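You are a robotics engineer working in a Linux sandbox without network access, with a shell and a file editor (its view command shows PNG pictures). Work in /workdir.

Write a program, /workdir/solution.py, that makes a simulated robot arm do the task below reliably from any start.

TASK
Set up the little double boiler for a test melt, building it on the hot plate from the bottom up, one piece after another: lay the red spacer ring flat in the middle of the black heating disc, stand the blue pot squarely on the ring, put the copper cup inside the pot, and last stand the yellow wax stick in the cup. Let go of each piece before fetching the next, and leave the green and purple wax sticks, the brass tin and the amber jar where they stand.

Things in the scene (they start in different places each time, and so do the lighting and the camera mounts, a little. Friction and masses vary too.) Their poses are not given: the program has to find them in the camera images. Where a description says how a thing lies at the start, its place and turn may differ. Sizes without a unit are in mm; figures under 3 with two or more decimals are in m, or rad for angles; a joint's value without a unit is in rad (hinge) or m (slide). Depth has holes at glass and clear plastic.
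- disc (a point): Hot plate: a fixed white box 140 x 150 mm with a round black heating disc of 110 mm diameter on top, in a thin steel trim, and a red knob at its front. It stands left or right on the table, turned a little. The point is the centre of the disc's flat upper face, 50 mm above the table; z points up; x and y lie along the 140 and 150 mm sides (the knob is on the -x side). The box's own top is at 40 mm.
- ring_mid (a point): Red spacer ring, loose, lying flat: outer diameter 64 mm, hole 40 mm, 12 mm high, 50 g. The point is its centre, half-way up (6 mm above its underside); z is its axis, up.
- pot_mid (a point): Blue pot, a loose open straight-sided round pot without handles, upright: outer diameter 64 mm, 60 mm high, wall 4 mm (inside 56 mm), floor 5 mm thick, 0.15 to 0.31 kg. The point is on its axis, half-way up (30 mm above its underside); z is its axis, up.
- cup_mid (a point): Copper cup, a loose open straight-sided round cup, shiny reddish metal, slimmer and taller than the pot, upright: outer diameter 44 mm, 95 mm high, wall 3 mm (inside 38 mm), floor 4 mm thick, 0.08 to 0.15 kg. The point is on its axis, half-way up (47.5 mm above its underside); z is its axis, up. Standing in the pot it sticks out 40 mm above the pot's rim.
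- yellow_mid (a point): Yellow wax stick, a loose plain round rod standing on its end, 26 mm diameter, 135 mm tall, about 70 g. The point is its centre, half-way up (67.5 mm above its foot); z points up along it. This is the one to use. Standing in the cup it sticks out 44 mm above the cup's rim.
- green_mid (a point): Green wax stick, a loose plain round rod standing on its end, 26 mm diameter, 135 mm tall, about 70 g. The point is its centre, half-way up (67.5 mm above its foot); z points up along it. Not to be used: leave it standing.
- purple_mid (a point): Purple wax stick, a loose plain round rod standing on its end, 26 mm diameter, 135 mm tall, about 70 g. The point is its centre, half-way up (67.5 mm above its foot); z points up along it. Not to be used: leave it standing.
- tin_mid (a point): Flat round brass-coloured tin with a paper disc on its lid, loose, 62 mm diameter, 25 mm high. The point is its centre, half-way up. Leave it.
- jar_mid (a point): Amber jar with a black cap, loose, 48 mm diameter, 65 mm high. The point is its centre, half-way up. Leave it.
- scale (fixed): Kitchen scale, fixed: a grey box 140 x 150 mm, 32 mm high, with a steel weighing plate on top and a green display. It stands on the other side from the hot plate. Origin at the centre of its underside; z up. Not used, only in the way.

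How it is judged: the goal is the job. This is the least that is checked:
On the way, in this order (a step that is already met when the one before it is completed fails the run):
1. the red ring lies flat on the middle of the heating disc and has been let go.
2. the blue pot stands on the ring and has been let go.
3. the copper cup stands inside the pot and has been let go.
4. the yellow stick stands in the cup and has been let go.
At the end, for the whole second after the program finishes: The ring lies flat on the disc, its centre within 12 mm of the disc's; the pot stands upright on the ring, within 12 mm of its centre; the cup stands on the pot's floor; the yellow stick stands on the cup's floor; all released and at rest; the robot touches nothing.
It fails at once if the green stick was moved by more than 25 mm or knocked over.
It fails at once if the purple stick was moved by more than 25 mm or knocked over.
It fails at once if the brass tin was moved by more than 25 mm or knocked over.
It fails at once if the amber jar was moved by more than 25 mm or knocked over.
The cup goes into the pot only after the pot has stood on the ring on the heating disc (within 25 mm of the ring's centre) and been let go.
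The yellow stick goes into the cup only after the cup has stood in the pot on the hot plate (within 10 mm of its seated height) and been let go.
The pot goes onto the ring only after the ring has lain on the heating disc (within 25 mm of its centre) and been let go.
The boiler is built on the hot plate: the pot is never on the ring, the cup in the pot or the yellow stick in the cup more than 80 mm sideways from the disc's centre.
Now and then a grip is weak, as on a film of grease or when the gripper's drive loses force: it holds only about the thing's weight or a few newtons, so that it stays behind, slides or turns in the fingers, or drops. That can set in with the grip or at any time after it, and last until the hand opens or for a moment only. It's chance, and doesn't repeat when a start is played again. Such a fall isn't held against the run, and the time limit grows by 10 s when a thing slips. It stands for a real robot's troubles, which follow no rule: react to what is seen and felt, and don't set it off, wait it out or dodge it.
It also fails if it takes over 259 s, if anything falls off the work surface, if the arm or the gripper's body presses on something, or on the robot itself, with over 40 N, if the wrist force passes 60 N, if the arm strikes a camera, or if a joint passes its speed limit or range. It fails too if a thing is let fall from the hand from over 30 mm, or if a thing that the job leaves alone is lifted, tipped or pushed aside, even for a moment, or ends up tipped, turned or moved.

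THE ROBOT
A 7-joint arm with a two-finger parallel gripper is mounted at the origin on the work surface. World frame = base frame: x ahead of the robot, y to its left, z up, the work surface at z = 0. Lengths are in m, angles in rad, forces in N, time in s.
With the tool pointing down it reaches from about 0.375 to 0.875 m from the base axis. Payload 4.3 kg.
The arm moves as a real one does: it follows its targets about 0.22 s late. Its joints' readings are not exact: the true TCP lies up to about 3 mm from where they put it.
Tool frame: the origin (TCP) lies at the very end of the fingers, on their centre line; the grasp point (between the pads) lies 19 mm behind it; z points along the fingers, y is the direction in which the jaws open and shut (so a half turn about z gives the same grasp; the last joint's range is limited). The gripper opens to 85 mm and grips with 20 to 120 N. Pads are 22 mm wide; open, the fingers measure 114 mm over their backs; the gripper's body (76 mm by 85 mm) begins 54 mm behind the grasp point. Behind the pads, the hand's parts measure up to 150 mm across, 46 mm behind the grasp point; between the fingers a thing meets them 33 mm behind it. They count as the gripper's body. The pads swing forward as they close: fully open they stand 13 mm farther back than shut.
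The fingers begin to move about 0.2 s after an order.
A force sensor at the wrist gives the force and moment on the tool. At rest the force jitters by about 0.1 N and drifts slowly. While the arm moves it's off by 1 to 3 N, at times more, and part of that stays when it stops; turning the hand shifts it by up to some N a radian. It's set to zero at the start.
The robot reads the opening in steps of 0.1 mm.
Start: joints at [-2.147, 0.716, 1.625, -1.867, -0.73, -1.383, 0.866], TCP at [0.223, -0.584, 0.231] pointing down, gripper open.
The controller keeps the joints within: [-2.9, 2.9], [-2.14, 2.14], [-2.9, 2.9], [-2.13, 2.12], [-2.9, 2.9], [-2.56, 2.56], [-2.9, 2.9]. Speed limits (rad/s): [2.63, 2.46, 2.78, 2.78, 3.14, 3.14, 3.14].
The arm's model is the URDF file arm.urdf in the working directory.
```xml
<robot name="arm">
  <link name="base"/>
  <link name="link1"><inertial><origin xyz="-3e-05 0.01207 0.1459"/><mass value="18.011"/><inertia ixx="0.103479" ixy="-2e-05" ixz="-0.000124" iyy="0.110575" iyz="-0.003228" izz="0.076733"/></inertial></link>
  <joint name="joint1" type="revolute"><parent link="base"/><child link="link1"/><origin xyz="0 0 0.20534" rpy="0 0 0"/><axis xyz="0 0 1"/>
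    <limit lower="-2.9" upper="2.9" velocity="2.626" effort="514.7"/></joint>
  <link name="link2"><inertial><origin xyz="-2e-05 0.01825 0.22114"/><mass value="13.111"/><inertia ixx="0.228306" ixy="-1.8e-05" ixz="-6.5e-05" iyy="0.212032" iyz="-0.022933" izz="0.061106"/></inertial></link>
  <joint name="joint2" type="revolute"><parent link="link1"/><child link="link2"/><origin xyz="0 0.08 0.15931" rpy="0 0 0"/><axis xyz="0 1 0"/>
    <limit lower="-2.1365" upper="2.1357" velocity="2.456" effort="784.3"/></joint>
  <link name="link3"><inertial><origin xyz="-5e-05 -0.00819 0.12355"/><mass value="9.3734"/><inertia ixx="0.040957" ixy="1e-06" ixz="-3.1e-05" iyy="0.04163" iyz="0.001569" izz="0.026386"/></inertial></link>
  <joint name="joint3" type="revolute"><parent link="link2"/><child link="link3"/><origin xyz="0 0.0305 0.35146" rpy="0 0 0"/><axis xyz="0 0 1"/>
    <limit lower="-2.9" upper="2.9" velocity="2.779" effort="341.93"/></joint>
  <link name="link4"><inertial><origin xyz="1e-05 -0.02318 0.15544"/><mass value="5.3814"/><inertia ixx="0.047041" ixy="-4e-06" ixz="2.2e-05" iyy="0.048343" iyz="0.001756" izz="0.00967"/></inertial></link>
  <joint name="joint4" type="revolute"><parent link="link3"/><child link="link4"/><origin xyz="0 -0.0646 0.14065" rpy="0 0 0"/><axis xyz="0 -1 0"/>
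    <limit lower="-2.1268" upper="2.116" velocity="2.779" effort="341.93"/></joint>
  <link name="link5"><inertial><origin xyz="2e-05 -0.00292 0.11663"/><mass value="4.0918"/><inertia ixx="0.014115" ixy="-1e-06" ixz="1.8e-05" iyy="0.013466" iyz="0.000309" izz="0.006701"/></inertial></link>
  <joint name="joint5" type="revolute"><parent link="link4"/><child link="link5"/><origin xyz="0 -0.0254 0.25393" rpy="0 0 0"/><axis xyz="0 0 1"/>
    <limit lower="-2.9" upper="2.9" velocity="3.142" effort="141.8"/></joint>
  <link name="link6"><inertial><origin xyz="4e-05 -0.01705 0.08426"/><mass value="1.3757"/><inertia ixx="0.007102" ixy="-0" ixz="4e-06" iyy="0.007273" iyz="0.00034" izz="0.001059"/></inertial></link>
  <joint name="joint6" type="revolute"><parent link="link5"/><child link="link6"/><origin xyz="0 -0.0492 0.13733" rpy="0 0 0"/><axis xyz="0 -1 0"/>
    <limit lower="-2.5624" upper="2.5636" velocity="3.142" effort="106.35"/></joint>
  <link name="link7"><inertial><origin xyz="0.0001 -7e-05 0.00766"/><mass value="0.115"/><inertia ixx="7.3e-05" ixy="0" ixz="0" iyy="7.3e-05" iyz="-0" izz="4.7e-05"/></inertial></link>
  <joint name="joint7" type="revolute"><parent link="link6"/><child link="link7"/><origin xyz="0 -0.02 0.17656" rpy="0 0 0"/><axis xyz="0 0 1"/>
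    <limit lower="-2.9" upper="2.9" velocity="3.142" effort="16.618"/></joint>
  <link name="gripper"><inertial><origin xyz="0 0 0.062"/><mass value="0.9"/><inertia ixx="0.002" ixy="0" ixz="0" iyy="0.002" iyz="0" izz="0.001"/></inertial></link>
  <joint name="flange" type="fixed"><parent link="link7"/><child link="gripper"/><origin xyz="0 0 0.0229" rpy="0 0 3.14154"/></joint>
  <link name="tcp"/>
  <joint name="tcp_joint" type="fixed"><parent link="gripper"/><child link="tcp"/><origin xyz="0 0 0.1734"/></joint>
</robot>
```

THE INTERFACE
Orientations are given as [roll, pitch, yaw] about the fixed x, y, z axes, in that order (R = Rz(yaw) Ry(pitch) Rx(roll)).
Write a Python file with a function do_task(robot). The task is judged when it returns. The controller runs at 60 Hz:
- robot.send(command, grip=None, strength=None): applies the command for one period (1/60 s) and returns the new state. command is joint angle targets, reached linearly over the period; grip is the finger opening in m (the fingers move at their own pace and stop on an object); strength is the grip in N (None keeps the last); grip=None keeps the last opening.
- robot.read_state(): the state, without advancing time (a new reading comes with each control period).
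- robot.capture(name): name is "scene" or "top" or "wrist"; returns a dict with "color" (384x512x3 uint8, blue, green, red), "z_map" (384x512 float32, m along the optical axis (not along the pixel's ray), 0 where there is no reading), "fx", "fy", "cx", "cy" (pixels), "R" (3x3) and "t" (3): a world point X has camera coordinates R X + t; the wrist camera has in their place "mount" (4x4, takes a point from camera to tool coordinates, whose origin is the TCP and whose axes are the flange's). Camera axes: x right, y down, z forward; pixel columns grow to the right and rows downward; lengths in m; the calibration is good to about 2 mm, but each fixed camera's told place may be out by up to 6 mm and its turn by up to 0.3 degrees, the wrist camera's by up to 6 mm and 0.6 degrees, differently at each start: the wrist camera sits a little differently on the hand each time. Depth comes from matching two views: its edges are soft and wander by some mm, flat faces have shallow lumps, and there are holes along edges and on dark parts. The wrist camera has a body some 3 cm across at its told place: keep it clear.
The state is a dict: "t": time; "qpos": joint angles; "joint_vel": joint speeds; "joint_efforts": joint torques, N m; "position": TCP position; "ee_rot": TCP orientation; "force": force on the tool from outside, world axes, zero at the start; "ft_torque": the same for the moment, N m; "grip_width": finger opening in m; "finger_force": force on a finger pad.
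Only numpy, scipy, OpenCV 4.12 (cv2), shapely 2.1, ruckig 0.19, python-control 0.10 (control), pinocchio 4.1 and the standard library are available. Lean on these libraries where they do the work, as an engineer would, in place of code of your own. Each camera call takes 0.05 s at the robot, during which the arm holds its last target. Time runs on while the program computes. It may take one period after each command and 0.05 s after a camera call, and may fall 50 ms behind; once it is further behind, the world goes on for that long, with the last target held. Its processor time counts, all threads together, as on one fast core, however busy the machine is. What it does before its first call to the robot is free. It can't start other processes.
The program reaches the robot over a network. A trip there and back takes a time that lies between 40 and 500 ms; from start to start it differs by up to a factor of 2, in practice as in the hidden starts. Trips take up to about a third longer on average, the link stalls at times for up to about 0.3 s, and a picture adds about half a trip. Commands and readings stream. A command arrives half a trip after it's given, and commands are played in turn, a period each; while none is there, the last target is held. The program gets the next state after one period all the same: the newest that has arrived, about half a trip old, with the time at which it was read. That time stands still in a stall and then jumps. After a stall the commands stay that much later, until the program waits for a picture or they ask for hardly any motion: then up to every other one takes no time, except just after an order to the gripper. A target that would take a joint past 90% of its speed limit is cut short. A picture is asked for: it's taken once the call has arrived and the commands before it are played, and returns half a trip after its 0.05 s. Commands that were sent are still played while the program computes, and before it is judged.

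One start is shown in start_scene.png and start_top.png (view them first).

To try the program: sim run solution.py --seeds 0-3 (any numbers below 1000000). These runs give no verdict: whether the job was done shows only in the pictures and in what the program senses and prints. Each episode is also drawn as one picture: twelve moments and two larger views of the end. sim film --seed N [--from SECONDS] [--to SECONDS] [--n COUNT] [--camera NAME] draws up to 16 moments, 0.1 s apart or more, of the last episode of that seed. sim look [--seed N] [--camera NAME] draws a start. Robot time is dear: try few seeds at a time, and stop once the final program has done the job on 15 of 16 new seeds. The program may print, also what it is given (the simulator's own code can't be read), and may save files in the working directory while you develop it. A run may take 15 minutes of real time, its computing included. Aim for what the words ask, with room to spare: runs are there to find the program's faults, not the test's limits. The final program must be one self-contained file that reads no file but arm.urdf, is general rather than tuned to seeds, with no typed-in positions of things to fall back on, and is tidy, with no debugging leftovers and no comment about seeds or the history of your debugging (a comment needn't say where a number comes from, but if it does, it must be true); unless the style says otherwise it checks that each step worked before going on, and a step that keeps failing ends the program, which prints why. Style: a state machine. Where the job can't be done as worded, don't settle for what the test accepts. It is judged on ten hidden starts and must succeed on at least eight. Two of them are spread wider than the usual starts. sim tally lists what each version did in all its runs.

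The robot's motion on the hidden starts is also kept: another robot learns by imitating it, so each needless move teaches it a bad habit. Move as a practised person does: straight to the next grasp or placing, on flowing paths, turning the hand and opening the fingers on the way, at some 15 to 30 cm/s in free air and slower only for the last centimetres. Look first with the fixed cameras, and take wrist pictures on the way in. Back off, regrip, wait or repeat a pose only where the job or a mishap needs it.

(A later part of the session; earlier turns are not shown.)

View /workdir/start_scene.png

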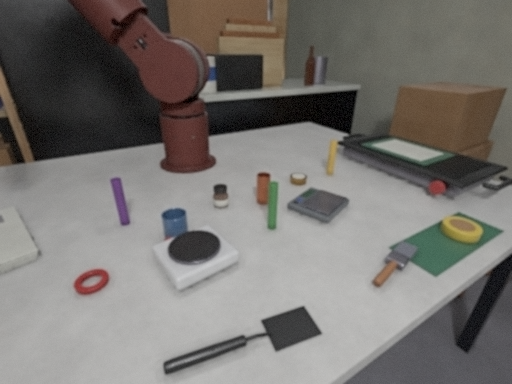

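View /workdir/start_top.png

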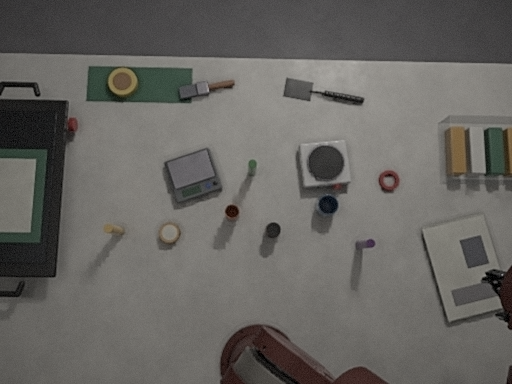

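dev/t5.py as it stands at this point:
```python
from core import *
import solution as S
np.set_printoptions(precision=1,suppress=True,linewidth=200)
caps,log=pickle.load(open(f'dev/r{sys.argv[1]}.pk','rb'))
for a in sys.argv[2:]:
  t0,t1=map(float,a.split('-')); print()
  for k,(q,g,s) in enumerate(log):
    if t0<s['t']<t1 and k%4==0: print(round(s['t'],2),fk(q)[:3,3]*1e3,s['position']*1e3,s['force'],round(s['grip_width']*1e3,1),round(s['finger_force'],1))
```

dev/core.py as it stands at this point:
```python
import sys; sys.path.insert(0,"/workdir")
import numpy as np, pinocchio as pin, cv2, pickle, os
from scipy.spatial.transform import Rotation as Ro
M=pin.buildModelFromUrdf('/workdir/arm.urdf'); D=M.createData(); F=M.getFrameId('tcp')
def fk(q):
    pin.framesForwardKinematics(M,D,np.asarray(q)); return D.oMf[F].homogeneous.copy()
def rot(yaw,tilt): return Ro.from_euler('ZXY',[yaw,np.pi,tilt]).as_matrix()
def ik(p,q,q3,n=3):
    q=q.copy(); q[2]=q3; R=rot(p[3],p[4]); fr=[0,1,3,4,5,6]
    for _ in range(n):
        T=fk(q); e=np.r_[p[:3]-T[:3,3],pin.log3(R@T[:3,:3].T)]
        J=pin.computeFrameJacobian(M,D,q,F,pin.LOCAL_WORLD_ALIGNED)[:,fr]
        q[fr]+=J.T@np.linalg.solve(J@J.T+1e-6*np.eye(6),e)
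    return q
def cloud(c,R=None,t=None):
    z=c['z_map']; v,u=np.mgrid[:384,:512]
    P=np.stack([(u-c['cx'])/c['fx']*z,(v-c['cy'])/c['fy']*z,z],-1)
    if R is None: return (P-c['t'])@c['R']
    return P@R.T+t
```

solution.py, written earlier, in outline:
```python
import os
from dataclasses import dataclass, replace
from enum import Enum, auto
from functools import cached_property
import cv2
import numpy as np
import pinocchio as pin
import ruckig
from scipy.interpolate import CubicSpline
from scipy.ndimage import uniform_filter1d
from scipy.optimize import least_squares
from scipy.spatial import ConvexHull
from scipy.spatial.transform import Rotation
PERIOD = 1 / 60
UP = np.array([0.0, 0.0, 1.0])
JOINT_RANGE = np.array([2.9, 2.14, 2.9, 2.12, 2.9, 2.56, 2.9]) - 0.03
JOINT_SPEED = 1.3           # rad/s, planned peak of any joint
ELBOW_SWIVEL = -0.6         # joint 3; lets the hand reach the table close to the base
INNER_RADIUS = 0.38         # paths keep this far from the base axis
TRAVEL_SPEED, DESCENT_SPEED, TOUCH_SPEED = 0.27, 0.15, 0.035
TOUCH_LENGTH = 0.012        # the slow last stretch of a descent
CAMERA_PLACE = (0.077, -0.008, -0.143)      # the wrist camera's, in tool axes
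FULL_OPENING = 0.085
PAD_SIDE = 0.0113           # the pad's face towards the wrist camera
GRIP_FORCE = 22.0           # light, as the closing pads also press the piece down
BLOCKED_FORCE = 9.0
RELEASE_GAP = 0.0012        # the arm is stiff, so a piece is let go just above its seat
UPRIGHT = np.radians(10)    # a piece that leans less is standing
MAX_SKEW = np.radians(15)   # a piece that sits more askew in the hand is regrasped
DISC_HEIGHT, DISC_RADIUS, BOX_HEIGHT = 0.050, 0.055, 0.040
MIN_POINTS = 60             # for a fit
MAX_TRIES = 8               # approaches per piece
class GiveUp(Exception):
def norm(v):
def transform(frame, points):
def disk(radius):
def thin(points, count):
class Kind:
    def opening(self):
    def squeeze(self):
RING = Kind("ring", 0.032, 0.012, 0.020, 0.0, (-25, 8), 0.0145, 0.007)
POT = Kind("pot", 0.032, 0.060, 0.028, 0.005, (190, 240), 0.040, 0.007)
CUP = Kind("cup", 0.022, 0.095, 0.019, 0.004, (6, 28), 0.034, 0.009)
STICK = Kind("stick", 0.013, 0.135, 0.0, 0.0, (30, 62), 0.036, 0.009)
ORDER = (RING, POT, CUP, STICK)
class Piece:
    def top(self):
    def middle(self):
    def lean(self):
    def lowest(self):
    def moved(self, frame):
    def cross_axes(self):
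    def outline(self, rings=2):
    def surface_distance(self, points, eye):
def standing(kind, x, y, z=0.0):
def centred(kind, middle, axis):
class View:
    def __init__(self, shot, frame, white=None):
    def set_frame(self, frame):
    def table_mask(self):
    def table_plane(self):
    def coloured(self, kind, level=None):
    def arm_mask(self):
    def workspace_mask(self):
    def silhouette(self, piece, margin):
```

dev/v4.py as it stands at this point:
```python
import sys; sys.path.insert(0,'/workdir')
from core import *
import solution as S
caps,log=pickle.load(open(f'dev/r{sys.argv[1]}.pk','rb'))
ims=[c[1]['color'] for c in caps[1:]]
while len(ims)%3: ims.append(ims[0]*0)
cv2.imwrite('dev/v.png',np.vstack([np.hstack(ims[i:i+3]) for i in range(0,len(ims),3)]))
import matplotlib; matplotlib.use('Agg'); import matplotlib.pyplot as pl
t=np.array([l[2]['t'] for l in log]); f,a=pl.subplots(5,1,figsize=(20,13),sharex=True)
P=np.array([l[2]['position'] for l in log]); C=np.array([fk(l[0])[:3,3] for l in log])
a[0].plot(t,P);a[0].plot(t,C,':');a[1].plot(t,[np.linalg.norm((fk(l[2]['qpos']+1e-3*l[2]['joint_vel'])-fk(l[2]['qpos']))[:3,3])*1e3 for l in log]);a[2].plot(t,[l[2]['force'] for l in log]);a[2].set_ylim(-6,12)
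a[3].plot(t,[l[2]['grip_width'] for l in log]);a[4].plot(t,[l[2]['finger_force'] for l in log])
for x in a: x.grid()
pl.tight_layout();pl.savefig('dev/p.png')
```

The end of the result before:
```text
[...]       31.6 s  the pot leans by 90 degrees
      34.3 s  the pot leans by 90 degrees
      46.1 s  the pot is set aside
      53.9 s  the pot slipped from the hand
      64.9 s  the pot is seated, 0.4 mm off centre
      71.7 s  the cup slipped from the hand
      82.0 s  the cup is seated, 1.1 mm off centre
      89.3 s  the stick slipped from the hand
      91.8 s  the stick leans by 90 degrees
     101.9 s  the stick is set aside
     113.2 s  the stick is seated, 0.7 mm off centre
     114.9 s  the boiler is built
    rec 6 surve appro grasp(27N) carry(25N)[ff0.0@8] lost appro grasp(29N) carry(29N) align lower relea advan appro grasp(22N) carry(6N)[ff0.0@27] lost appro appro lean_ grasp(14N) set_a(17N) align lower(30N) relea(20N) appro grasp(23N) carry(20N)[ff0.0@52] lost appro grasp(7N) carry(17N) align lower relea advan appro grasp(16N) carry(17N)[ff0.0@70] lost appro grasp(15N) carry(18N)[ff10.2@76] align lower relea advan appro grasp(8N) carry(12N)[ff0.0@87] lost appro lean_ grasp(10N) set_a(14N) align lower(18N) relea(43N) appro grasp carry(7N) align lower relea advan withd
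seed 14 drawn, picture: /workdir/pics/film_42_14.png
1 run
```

```bash
cd /workdir; sed -i 's/while len(ims)%3.*/while len(ims)%6: ims.append(ims[0]*0)/; s/np.vstack(\[np.hstack(ims\[i:i+3\]) for i in range(0,len(ims),3)\])/cv2.resize(np.vstack([np.hstack(ims[i:i+6]) for i in range(0,len(ims),6)]),None,fx=.65,fy=.65,interpolation=3)/' dev/v4.py; python3 dev/v4.py 6; python3 dev/t5.py 6 43.5-46.5 51-54 99.5-102; sim tally
```

View /workdir/dev/v.png

View /workdir/pics/film_42_14.png

```text

43.52 [629.3 304.9  42.3] [629.3 305.1  45.7] [ 0.3  0.1 -2.5] 64.3 25.0
43.58 [629.3 304.9  42.3] [629.4 305.3  44.5] [-5.2 -4.2 29.2] 64.3 26.7
43.63 [629.3 304.9  42.3] [629.9 305.9  44.7] [-2.9 -2.6 18.1] 64.3 26.1
43.63 [629.3 304.9  42.3] [629.9 305.9  44.7] [-2.9 -2.6 18.1] 64.3 26.1
43.69 [629.3 304.9  42.3] [630.2 306.   44.6] [-5.3 -1.2 24.2] 64.3 26.5
43.76 [629.3 304.9  42.3] [630.3 306.1  44.7] [-3.8 -2.7 21.2] 64.3 26.3
43.88 [629.3 304.9  42.3] [630.3 306.1  44.7] [-4.4 -1.5 19.9] 64.3 26.2
43.94 [629.3 304.9  42.3] [630.4 306.1  44.7] [-4.4 -1.3 19.6] 64.3 26.2
44.04 [629.3 304.9  42.3] [630.4 306.1  44.7] [-4.4 -1.1 19.5] 64.3 26.2
44.11 [629.3 304.9  42.3] [630.4 306.1  44.7] [-4.6 -1.2 19.5] 64.3 26.2
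44.14 [629.3 304.9  42.3] [630.4 306.1  44.7] [-4.4 -1.  19.5] 64.3 26.2
44.21 [629.3 304.9  42.3] [630.4 306.1  44.7] [-4.5 -1.  19.5] 64.3 26.2
44.27 [629.3 304.9  42.3] [630.4 306.1  44.7] [-4.7 -1.1 19.5] 64.3 26.2
44.36 [629.3 304.9  42.3] [630.4 306.1  44.7] [-4.6 -0.8 19.4] 64.3 26.2
44.42 [629.3 304.9  42.3] [630.4 306.1  44.7] [-4.6 -1.  19.6] 64.3 26.2
44.48 [629.3 304.9  42.3] [630.4 306.1  44.7] [-4.7 -1.1 19.4] 64.3 26.2
44.54 [629.3 304.9  42.3] [630.4 306.1  44.7] [-4.6 -0.9 19.5] 64.3 26.2
44.61 [629.3 304.9  42.3] [630.4 306.1  44.7] [-4.5 -1.  19.4] 64.3 26.2
44.68 [629.3 304.9  42.3] [630.4 306.1  44.7] [-4.6 -0.9 19.5] 64.3 26.2
44.68 [629.3 304.9  42.3] [630.4 306.1  44.7] [-4.6 -0.9 19.5] 64.3 26.2
44.85 [629.3 304.9  42.3] [630.4 306.1  44.7] [-4.6 -1.1 19.4] 64.3 26.2
44.92 [629.3 304.9  42.3] [630.4 306.1  44.7] [-4.6 -1.  19.6] 64.3 26.2
44.98 [629.3 304.9  42.3] [630.4 306.1  44.7] [-4.5 -1.  19.4] 64.3 26.2
45.04 [629.3 304.9  42.3] [630.4 306.1  44.7] [-4.6 -0.8 19.4] 64.3 26.2
45.11 [629.3 304.9  42.3] [630.4 306.1  44.7] [-4.4 -1.  19.5] 64.3 26.2
45.17 [629.3 304.9  42.3] [630.4 306.1  44.7] [-4.6 -0.9 19.4] 64.3 26.2
45.23 [629.3 304.9  42.3] [630.4 306.1  44.7] [-4.5 -1.1 19.4] 64.3 26.2
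45.29 [629.3 304.9  42.3] [630.4 306.1  44.7] [-4.6 -0.8 19.5] 64.3 26.2
45.3 [629.3 304.9  42.3] [630.4 306.1  44.7] [-4.5 -0.9 19.5] 64.3 26.2
46.4 [629.3 304.9  42.5] [629.7 305.   42.6] [0.2 0.1 0.1] 85.0 0.0
46.47 [629.3 304.9  43.9] [629.7 305.   42.6] [ 0.2 -0.   0. ] 85.0 0.0

51.04 [618.9 301.2  31.1] [623.3 302.4 103.3] [0.2 0.6 0.2] 85.0 0.0
51.14 [618.9 301.2  28.8] [621.7 301.1  90.5] [0.2 0.4 0.6] 85.0 0.0
51.21 [618.9 301.2  26.4] [620.3 299.7  81.1] [-0.7 -0.   0.1] 85.0 0.0
51.27 [618.9 301.2  24.1] [619.6 298.9  71.5] [-0.3 -0.3  0.2] 85.0 0.0
51.34 [618.9 301.2  21.9] [619.5 298.9  62.1] [ 0.3 -0.3 -0.1] 85.0 0.0
51.41 [618.9 301.2  20.5] [619.4 299.2  53.4] [ 0.1 -0.1 -0.5] 85.0 0.0
51.48 [618.9 301.2  20.3] [619.2 299.6  45.9] [-0.1 -0.  -0.8] 85.0 0.0
51.54 [618.9 301.2  20.3] [618.8 300.   40.1] [ 0.4 -0.1 -0.9] 85.0 0.0
51.59 [618.9 301.2  20.3] [618.7 300.3  36.9] [-0.  -0.3 -0.5] 85.0 0.0
51.66 [618.9 301.2  20.3] [618.7 300.6  34. ] [-0.3  0.2 -0.6] 85.0 0.0
51.73 [618.9 301.2  20.3] [619.  301.   31.9] [-0.3  0.1 -0.1] 85.0 0.0
51.82 [618.9 301.2  20.3] [619.5 301.3  29.2] [ 0.1 -0.1  0.5] 85.0 0.0
51.88 [618.9 301.2  20.3] [619.5 301.5  26.9] [-0.1  0.2  0.1] 85.0 0.0
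51.92 [618.9 301.2  20.3] [619.5 301.4  25.5] [-0.2  0.2 -0.2] 85.0 0.0
51.98 [618.9 301.2  20.3] [619.3 301.3  23.6] [ 0.  -0.  -0.3] 85.0 0.0
52.05 [618.9 301.2  20.3] [619.  301.1  22. ] [ 0.1  0.1 -0.3] 85.0 0.0
52.09 [618.9 301.2  20.3] [618.9 301.   21.4] [ 0.1  0.  -0.3] 84.5 0.0
52.12 [618.9 301.2  20.3] [618.8 300.9  21. ] [ 0.1  0.2 -0.3] 80.5 0.0
52.19 [618.9 301.2  20.3] [618.9 301.   20.8] [ 0.1  0.  -0.1] 71.7 0.0
52.41 [618.9 301.2  20.3] [619.  301.   20.9] [-3.3 -0.3 19.9] 64.8 21.1
52.42 [618.9 301.2  20.7] [619.  301.   20.9] [-3.  -0.7 19.7] 64.8 21.1
52.49 [618.9 301.2  22.6] [619.  301.   20.9] [-3.3 -0.6 19.9] 64.8 21.1
52.56 [618.9 301.2  27.1] [619.  301.   20.9] [-3.1 -0.5 19.6] 64.8 21.1
52.67 [618.9 301.2  34.6] [619.  301.   20.9] [-3.2 -0.5 19.8] 64.8 21.1
52.73 [618.9 301.2  45.3] [619.  301.   20.9] [-3.2 -0.5 19.7] 64.8 21.1
52.79 [618.9 301.2  59.1] [619.  301.   20.9] [-3.1 -0.6 19.8] 64.8 21.1
52.86 [618.9 299.3  75.3] [619.  301.   20.8] [-0.9 -0.6  0.9] 64.7 25.1
52.92 [618.9 292.6  91.6] [619.1 301.   20.8] [-0.4 -0.2 -0. ] 64.7 25.0
52.96 [618.9 280.6 104.9] [619.1 301.   20.8] [-0.2 -0.2 -0.1] 64.7 25.0
53.02 [618.9 265.1 113.9] [619.1 301.   20.8] [-0.4 -0.1  0.2] 64.7 25.0
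53.09 [618.8 248.2 120.3] [619.2 301.2  21.2] [-0.  -0.2 -2.6] 64.7 24.9
53.12 [618.8 231.4 126.7] [619.4 301.4  22.1] [ 0.2 -0.2 -2.8] 64.5 24.9
53.19 [618.8 214.6 133. ] [618.8 301.1  26.5] [ 2.   0.2 -2.5] 62.1 24.5
53.32 [618.8 197.7 139.4] [617.4 299.1  44.3] [-0.7 -0.  -3. ] 61.7 24.5
53.38 [618.8 180.9 145.8] [617.3 298.6  58. ] [ 0.2 -0.2 -0.9] 60.5 0.0
53.43 [618.8 164.5 151.9] [617.6 298.3  69.8] [-0.5  0.6 -0.6] 60.1 0.0
53.5 [618.7 150.5 157.2] [619.1 296.   86. ] [-0.2  1.   0.5] 59.9 0.0
53.57 [618.7 139.4 161.4] [620.7 289.  100.4] [0.  1.5 0.4] 59.9 0.0
53.66 [618.7 131.2 164.5] [621.5 271.6 115.1] [0.2 1.4 0.6] 59.9 0.0
53.73 [618.7 126.  166.5] [620.8 254.5 122.2] [-0.7 -0.1  0.7] 59.9 0.0
53.8 [618.7 123.6 167.4] [619.7 233.4 128.5] [-0.1  0.4  0.1] 59.9 0.0
53.87 [618.7 123.3 167.5] [619.2 215.2 134.1] [ 0.6 -0.5 -0.2] 59.9 0.0
53.92 [618.7 123.5 167.4] [619.1 202.9 138.4] [ 0.3 -0.1 -0.1] 59.9 0.0
53.98 [618.7 124.8 167. ] [619.3 189.8 143.6] [-0.1  0.5  0.6] 59.9 0.0

99.52 [494.1 -58.8 141.2] [494.3 -59.  149. ] [ 0.  -0.2 -1.1] 24.0 22.3
99.57 [493.6 -58.7 135.3] [494.3 -59.  148.9] [ 0.  -0.1 -1.1] 24.0 22.3
99.63 [493.  -58.6 129.5] [494.3 -59.  148.9] [ 0.1 -0.2 -1. ] 24.0 22.3
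99.7 [492.7 -58.5 124.7] [494.4 -59.  148.9] [ 0.2 -0.2 -1. ] 24.0 22.3
99.77 [492.6 -58.5 121.6] [494.4 -59.  148.9] [ 0.2 -0.2 -0.9] 24.0 22.3
99.83 [492.6 -58.5 119.3] [494.4 -59.  148.9] [ 0.  -0.3 -0.9] 24.0 22.3
99.92 [492.6 -58.5 116.9] [494.4 -58.9 148.8] [ 0.1 -0.1 -1. ] 24.0 22.3
99.99 [492.6 -58.5 114.6] [494.3 -58.8 148.2] [ 0.1 -0.  -1. ] 24.0 22.3
100.04 [492.6 -58.5 112.3] [494.2 -58.7 147.1] [ 0.  -0.2 -0.5] 24.0 22.3
100.06 [492.6 -58.5 110. ] [494.1 -58.7 146.6] [ 0.1 -0.2 -1. ] 24.0 22.3
100.12 [492.6 -58.5 108.5] [493.5 -58.6 143.6] [-0.5  0.3 -0.1] 24.0 22.3
100.19 [492.6 -58.5 108.2] [493.3 -58.6 138.1] [-0.1 -0.3 -0.2] 24.0 22.3
100.32 [492.6 -58.5 108.2] [492.4 -58.6 127.6] [-0.3 -0.4 -1. ] 24.0 22.3
100.38 [492.6 -58.5 108.2] [492.  -58.6 124.2] [-0.1 -0.2 -1.5] 24.0 22.3
100.43 [492.6 -58.5 108.2] [491.9 -58.5 121.6] [-0.3 -0.3 -1.4] 24.0 22.3
100.5 [492.6 -58.5 108.2] [492.1 -58.6 119.5] [-0.2  0.1 -0.9] 24.0 22.3
100.58 [492.6 -58.5 108.2] [492.5 -58.6 117.3] [ 0.   0.2 -1.1] 24.0 22.3
100.65 [492.6 -58.5 108.2] [492.8 -58.5 115.5] [-0.1  0.  -1. ] 24.0 22.3
100.71 [492.6 -58.5 108.2] [492.9 -58.5 113.7] [ 0.2 -0.  -0.8] 24.0 22.3
100.78 [492.6 -58.5 108.2] [492.9 -58.5 111.6] [-0.2  0.1 -0.9] 24.0 22.3
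100.84 [492.6 -58.5 108.2] [492.6 -58.6 110.2] [ 0.1 -0.1 17.7] 24.0 22.9
100.88 [492.6 -58.5 108.2] [492.5 -58.6 110. ] [ 1.1  0.3 41.4] 24.0 23.8
100.94 [492.6 -58.5 108.2] [492.4 -58.7 110.1] [ 1.3  0.6 35.4] 24.0 23.6
101.01 [492.6 -58.5 108.2] [492.4 -58.7 110.1] [ 1.1  0.8 34.9] 24.0 23.6
101.12 [492.6 -58.5 108.2] [492.5 -58.7 110.1] [ 0.6  0.3 35. ] 24.0 23.6
101.18 [492.6 -58.5 108.2] [492.5 -58.7 110.1] [ 0.6  0.6 35.2] 24.0 23.6
version 1, dev/grab.py: 2 runs, on seeds 0-1; peak wrist force 0 N, highest fall 0 mm, largest shift of a thing to be left alone 0 mm
version 2, dev/cal.py: 3 runs, on seeds 2-4; peak wrist force 1 N, highest fall 0 mm, largest shift of a thing to be left alone 0 mm
version 3, dev/rec.py: 2 runs, on seeds 0-1; peak wrist force 41 N, highest fall 0 mm, largest shift of a thing to be left alone 0 mm
version 4, dev/grab.py: 30 runs, on seeds 10-39; peak wrist force 0 N, highest fall 0 mm, largest shift of a thing to be left alone 0 mm
version 5, dev/rec.py: 4 runs, on seeds 12,19-20,33; peak wrist force 28 N, highest fall 0 mm, largest shift of a thing to be left alone 0 mm
version 6, dev/drop.py: 1 runs, on seeds 14; peak wrist force 35 N, highest fall 70 mm, largest shift of a thing to be left alone 8 mm
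The program as it stands hasn't run.
```

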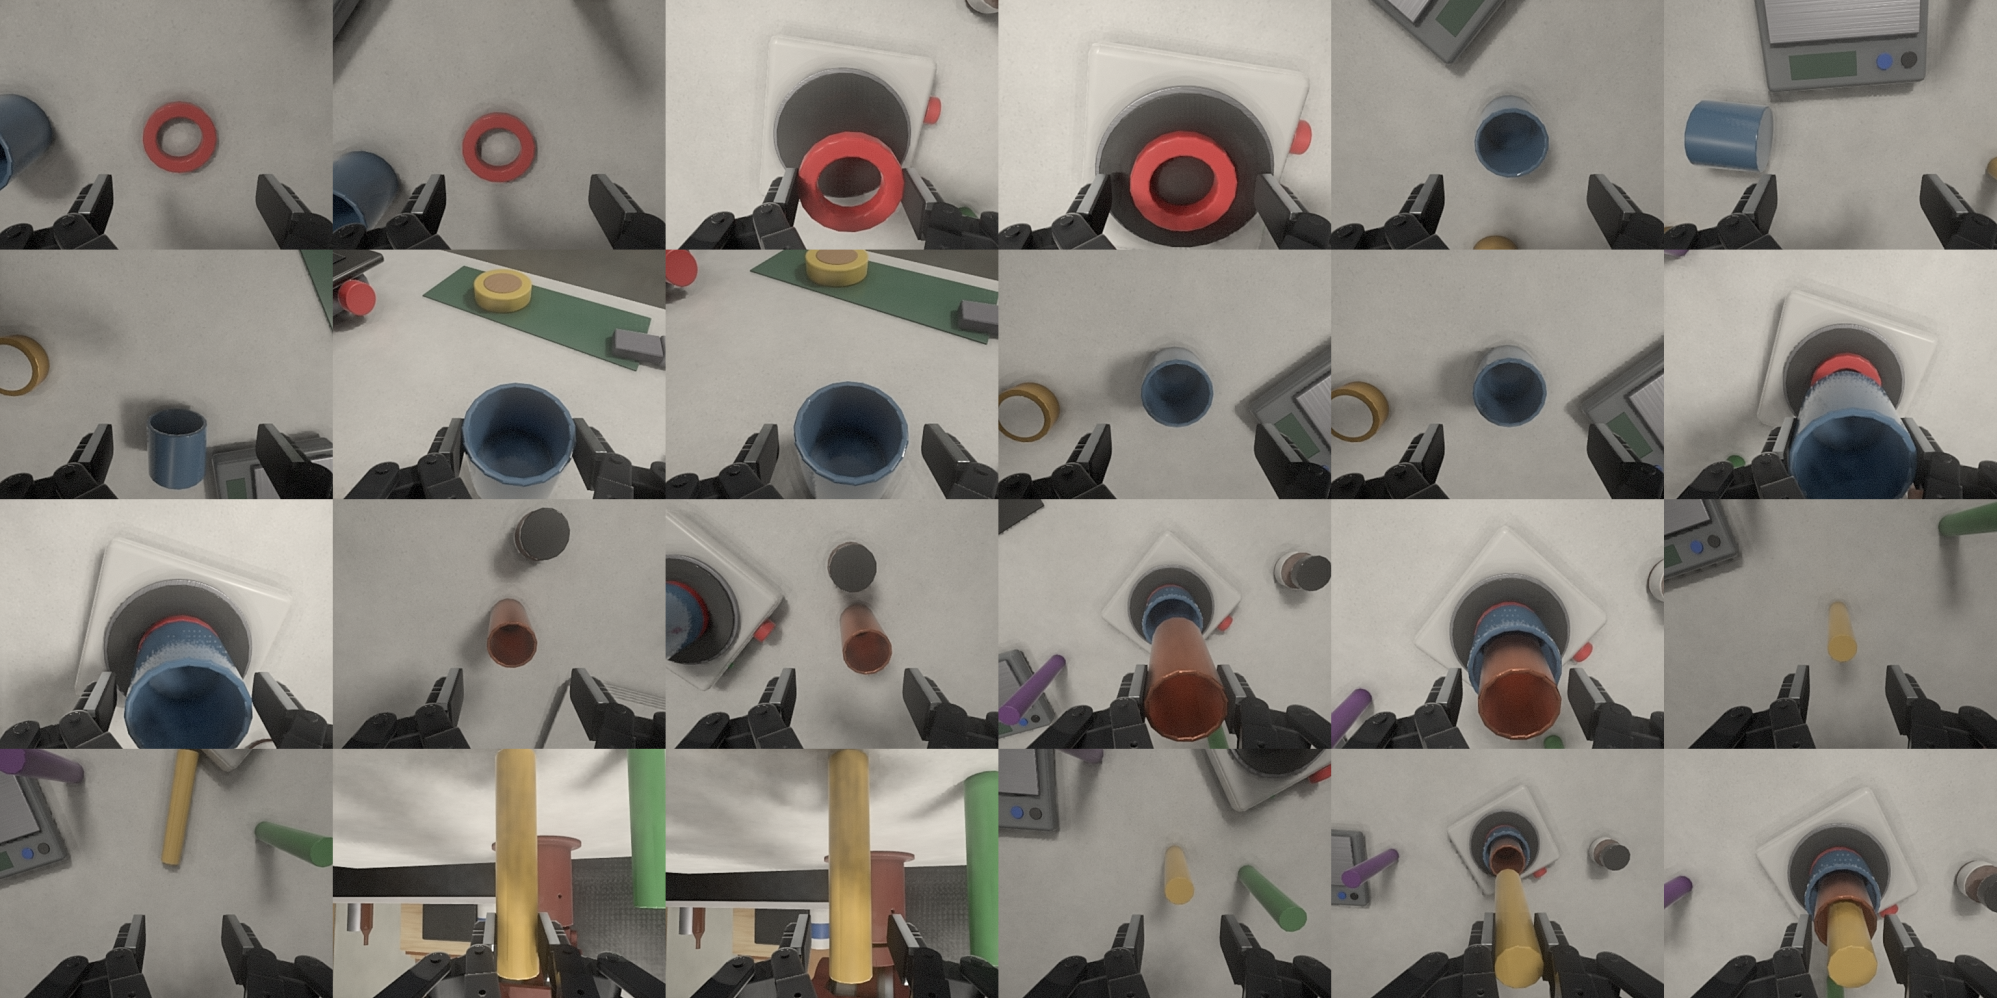

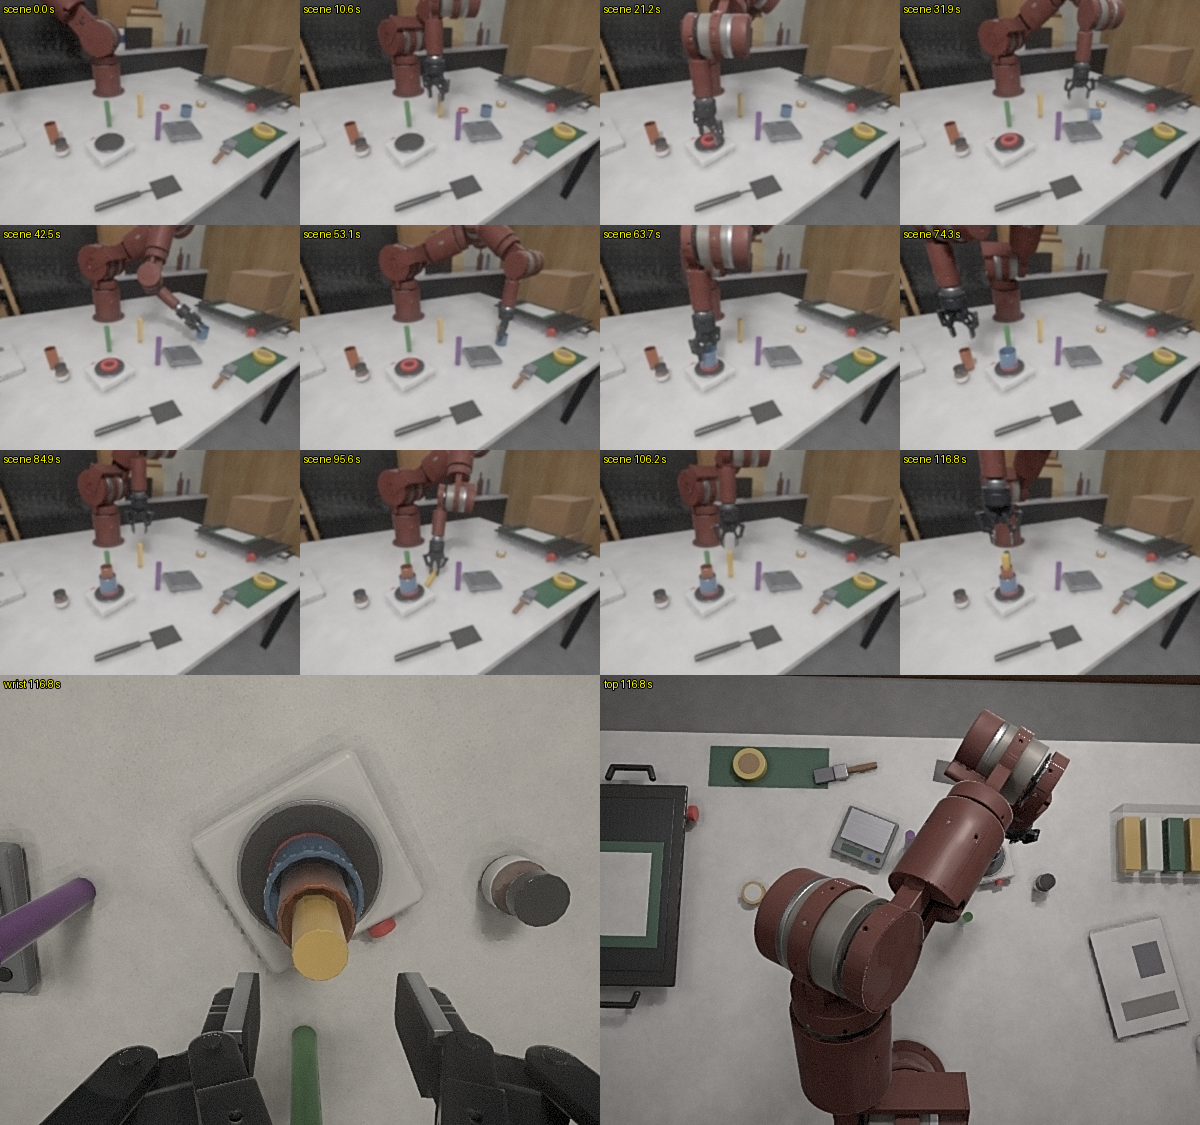

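```bash
cd /workdir; sim film --seed 14 --from 70.8 --to 78.3 --n 16 --camera wrist; sim film --seed 14 --from 70.9 --to 72.4 --n 16 --camera scene
```

```text
picture: /workdir/pics/part_0_14.png
picture: /workdir/pics/part_1_14.png
```

View /workdir/pics/part_0_14.png

View /workdir/pics/part_1_14.png

```bash
cd /workdir; python3 - <<'E'
import sys; sys.path.insert(0,'dev')
from core import *
import solution as S
np.set_printoptions(precision=1,suppress=True)
caps,_=pickle.load(open('dev/r6.pk','rb')); w=S.top_view(caps[0][1]).white
for n,c,s,k,m,*_ in caps[2:]:
    v=S.View(c,fk(s['qpos'])@m,w); P=v.points; o=[]
    for name,mask in (('jar',(v.value<.7)&(abs(P[...,2]-.065)<.003)&(np.linalg.norm(P[...,:2]-caps[-1][-1][:2],axis=-1)>.08)&(v.saturation<.2)),('green',(abs(v.hue-125)<30)&(v.saturation>.2)&(abs(P[...,2]-.135)<.003)),('purple',(abs(v.hue-280)<25)&(v.saturation>.2)&(abs(P[...,2]-.135)<.003))):
        mask&=v.valid
        if mask.sum()>300: o.append((name,int(mask.sum()),np.median(P[mask][:,:2],0)*1e3))
    print(round(s['t']),o)
E
```

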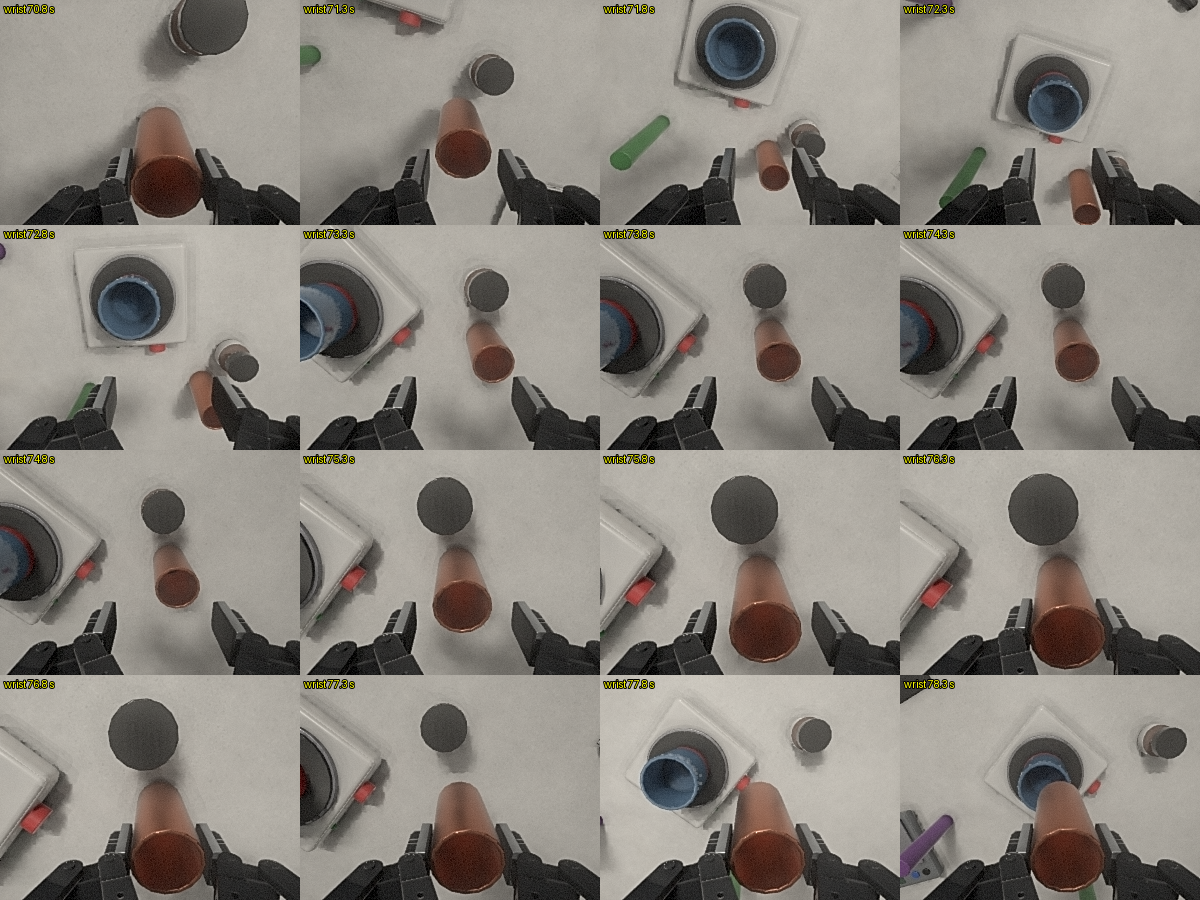

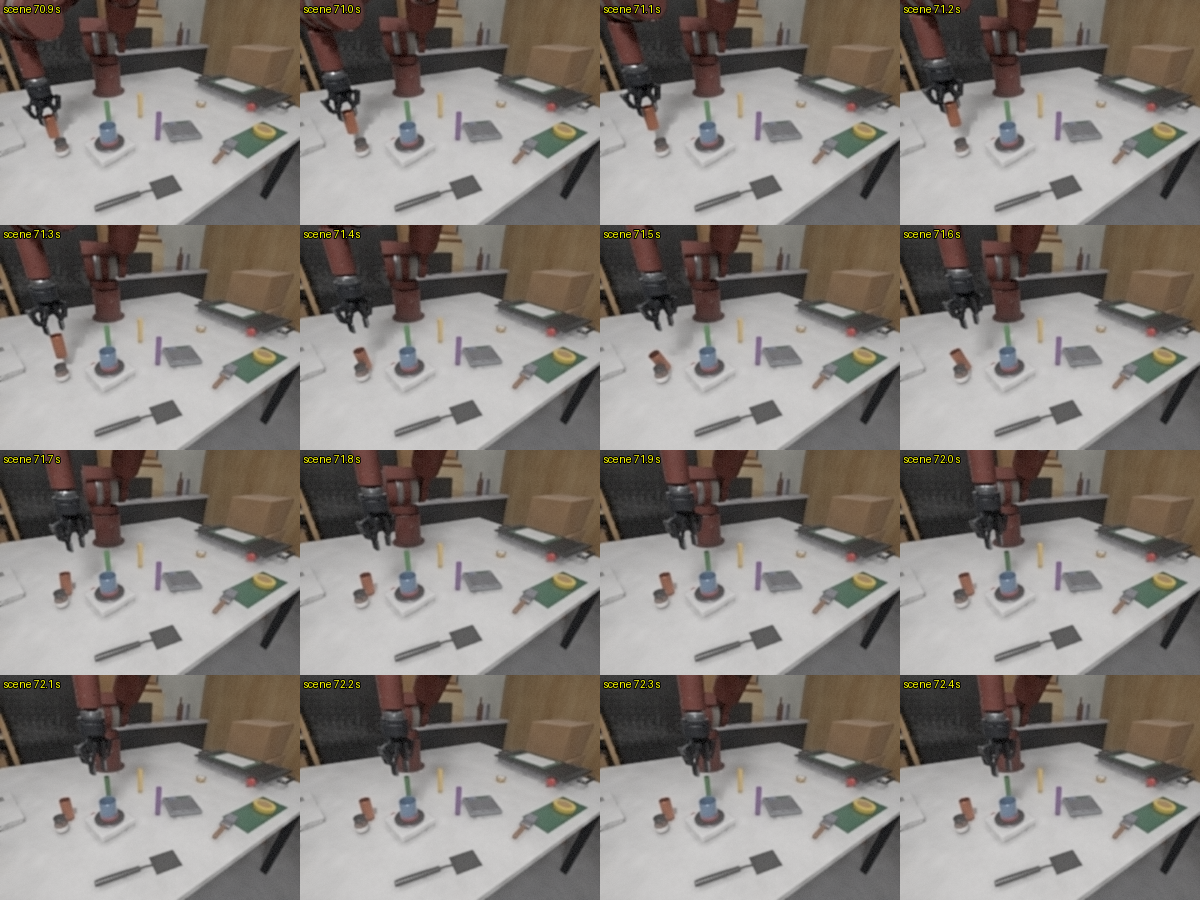

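```text
12 []
18 []
21 []
25 []
32 []
34 []
42 []
46 [('jar', 2241, array([615.7, 260.4]))]
50 []
56 []
62 []
65 []
68 [('jar', 4514, array([ 542.2, -368.4]))]
74 [('jar', 3962, array([ 548.7, -375.3]))]
79 [('jar', 2248, array([ 553.4, -371.1])), ('purple', 495, array([653.5,  -6.5]))]
82 []
85 []
92 [('green', 1334, array([ 444.3, -148.3])), ('purple', 1475, array([643.8,  -1.2]))]
99 [('jar', 541, array([-556.4,  548.4])), ('green', 622, array([ 456.2, -146. ]))]
102 [('jar', 572, array([-554.2,  486.1]))]
105 [('green', 1225, array([ 447.6, -152.2]))]
110 [('jar', 1169, array([ 553.9, -372. ])), ('purple', 623, array([652.5,  -3.1]))]
113 [('jar', 736, array([ 553.7, -359.1]))]
```

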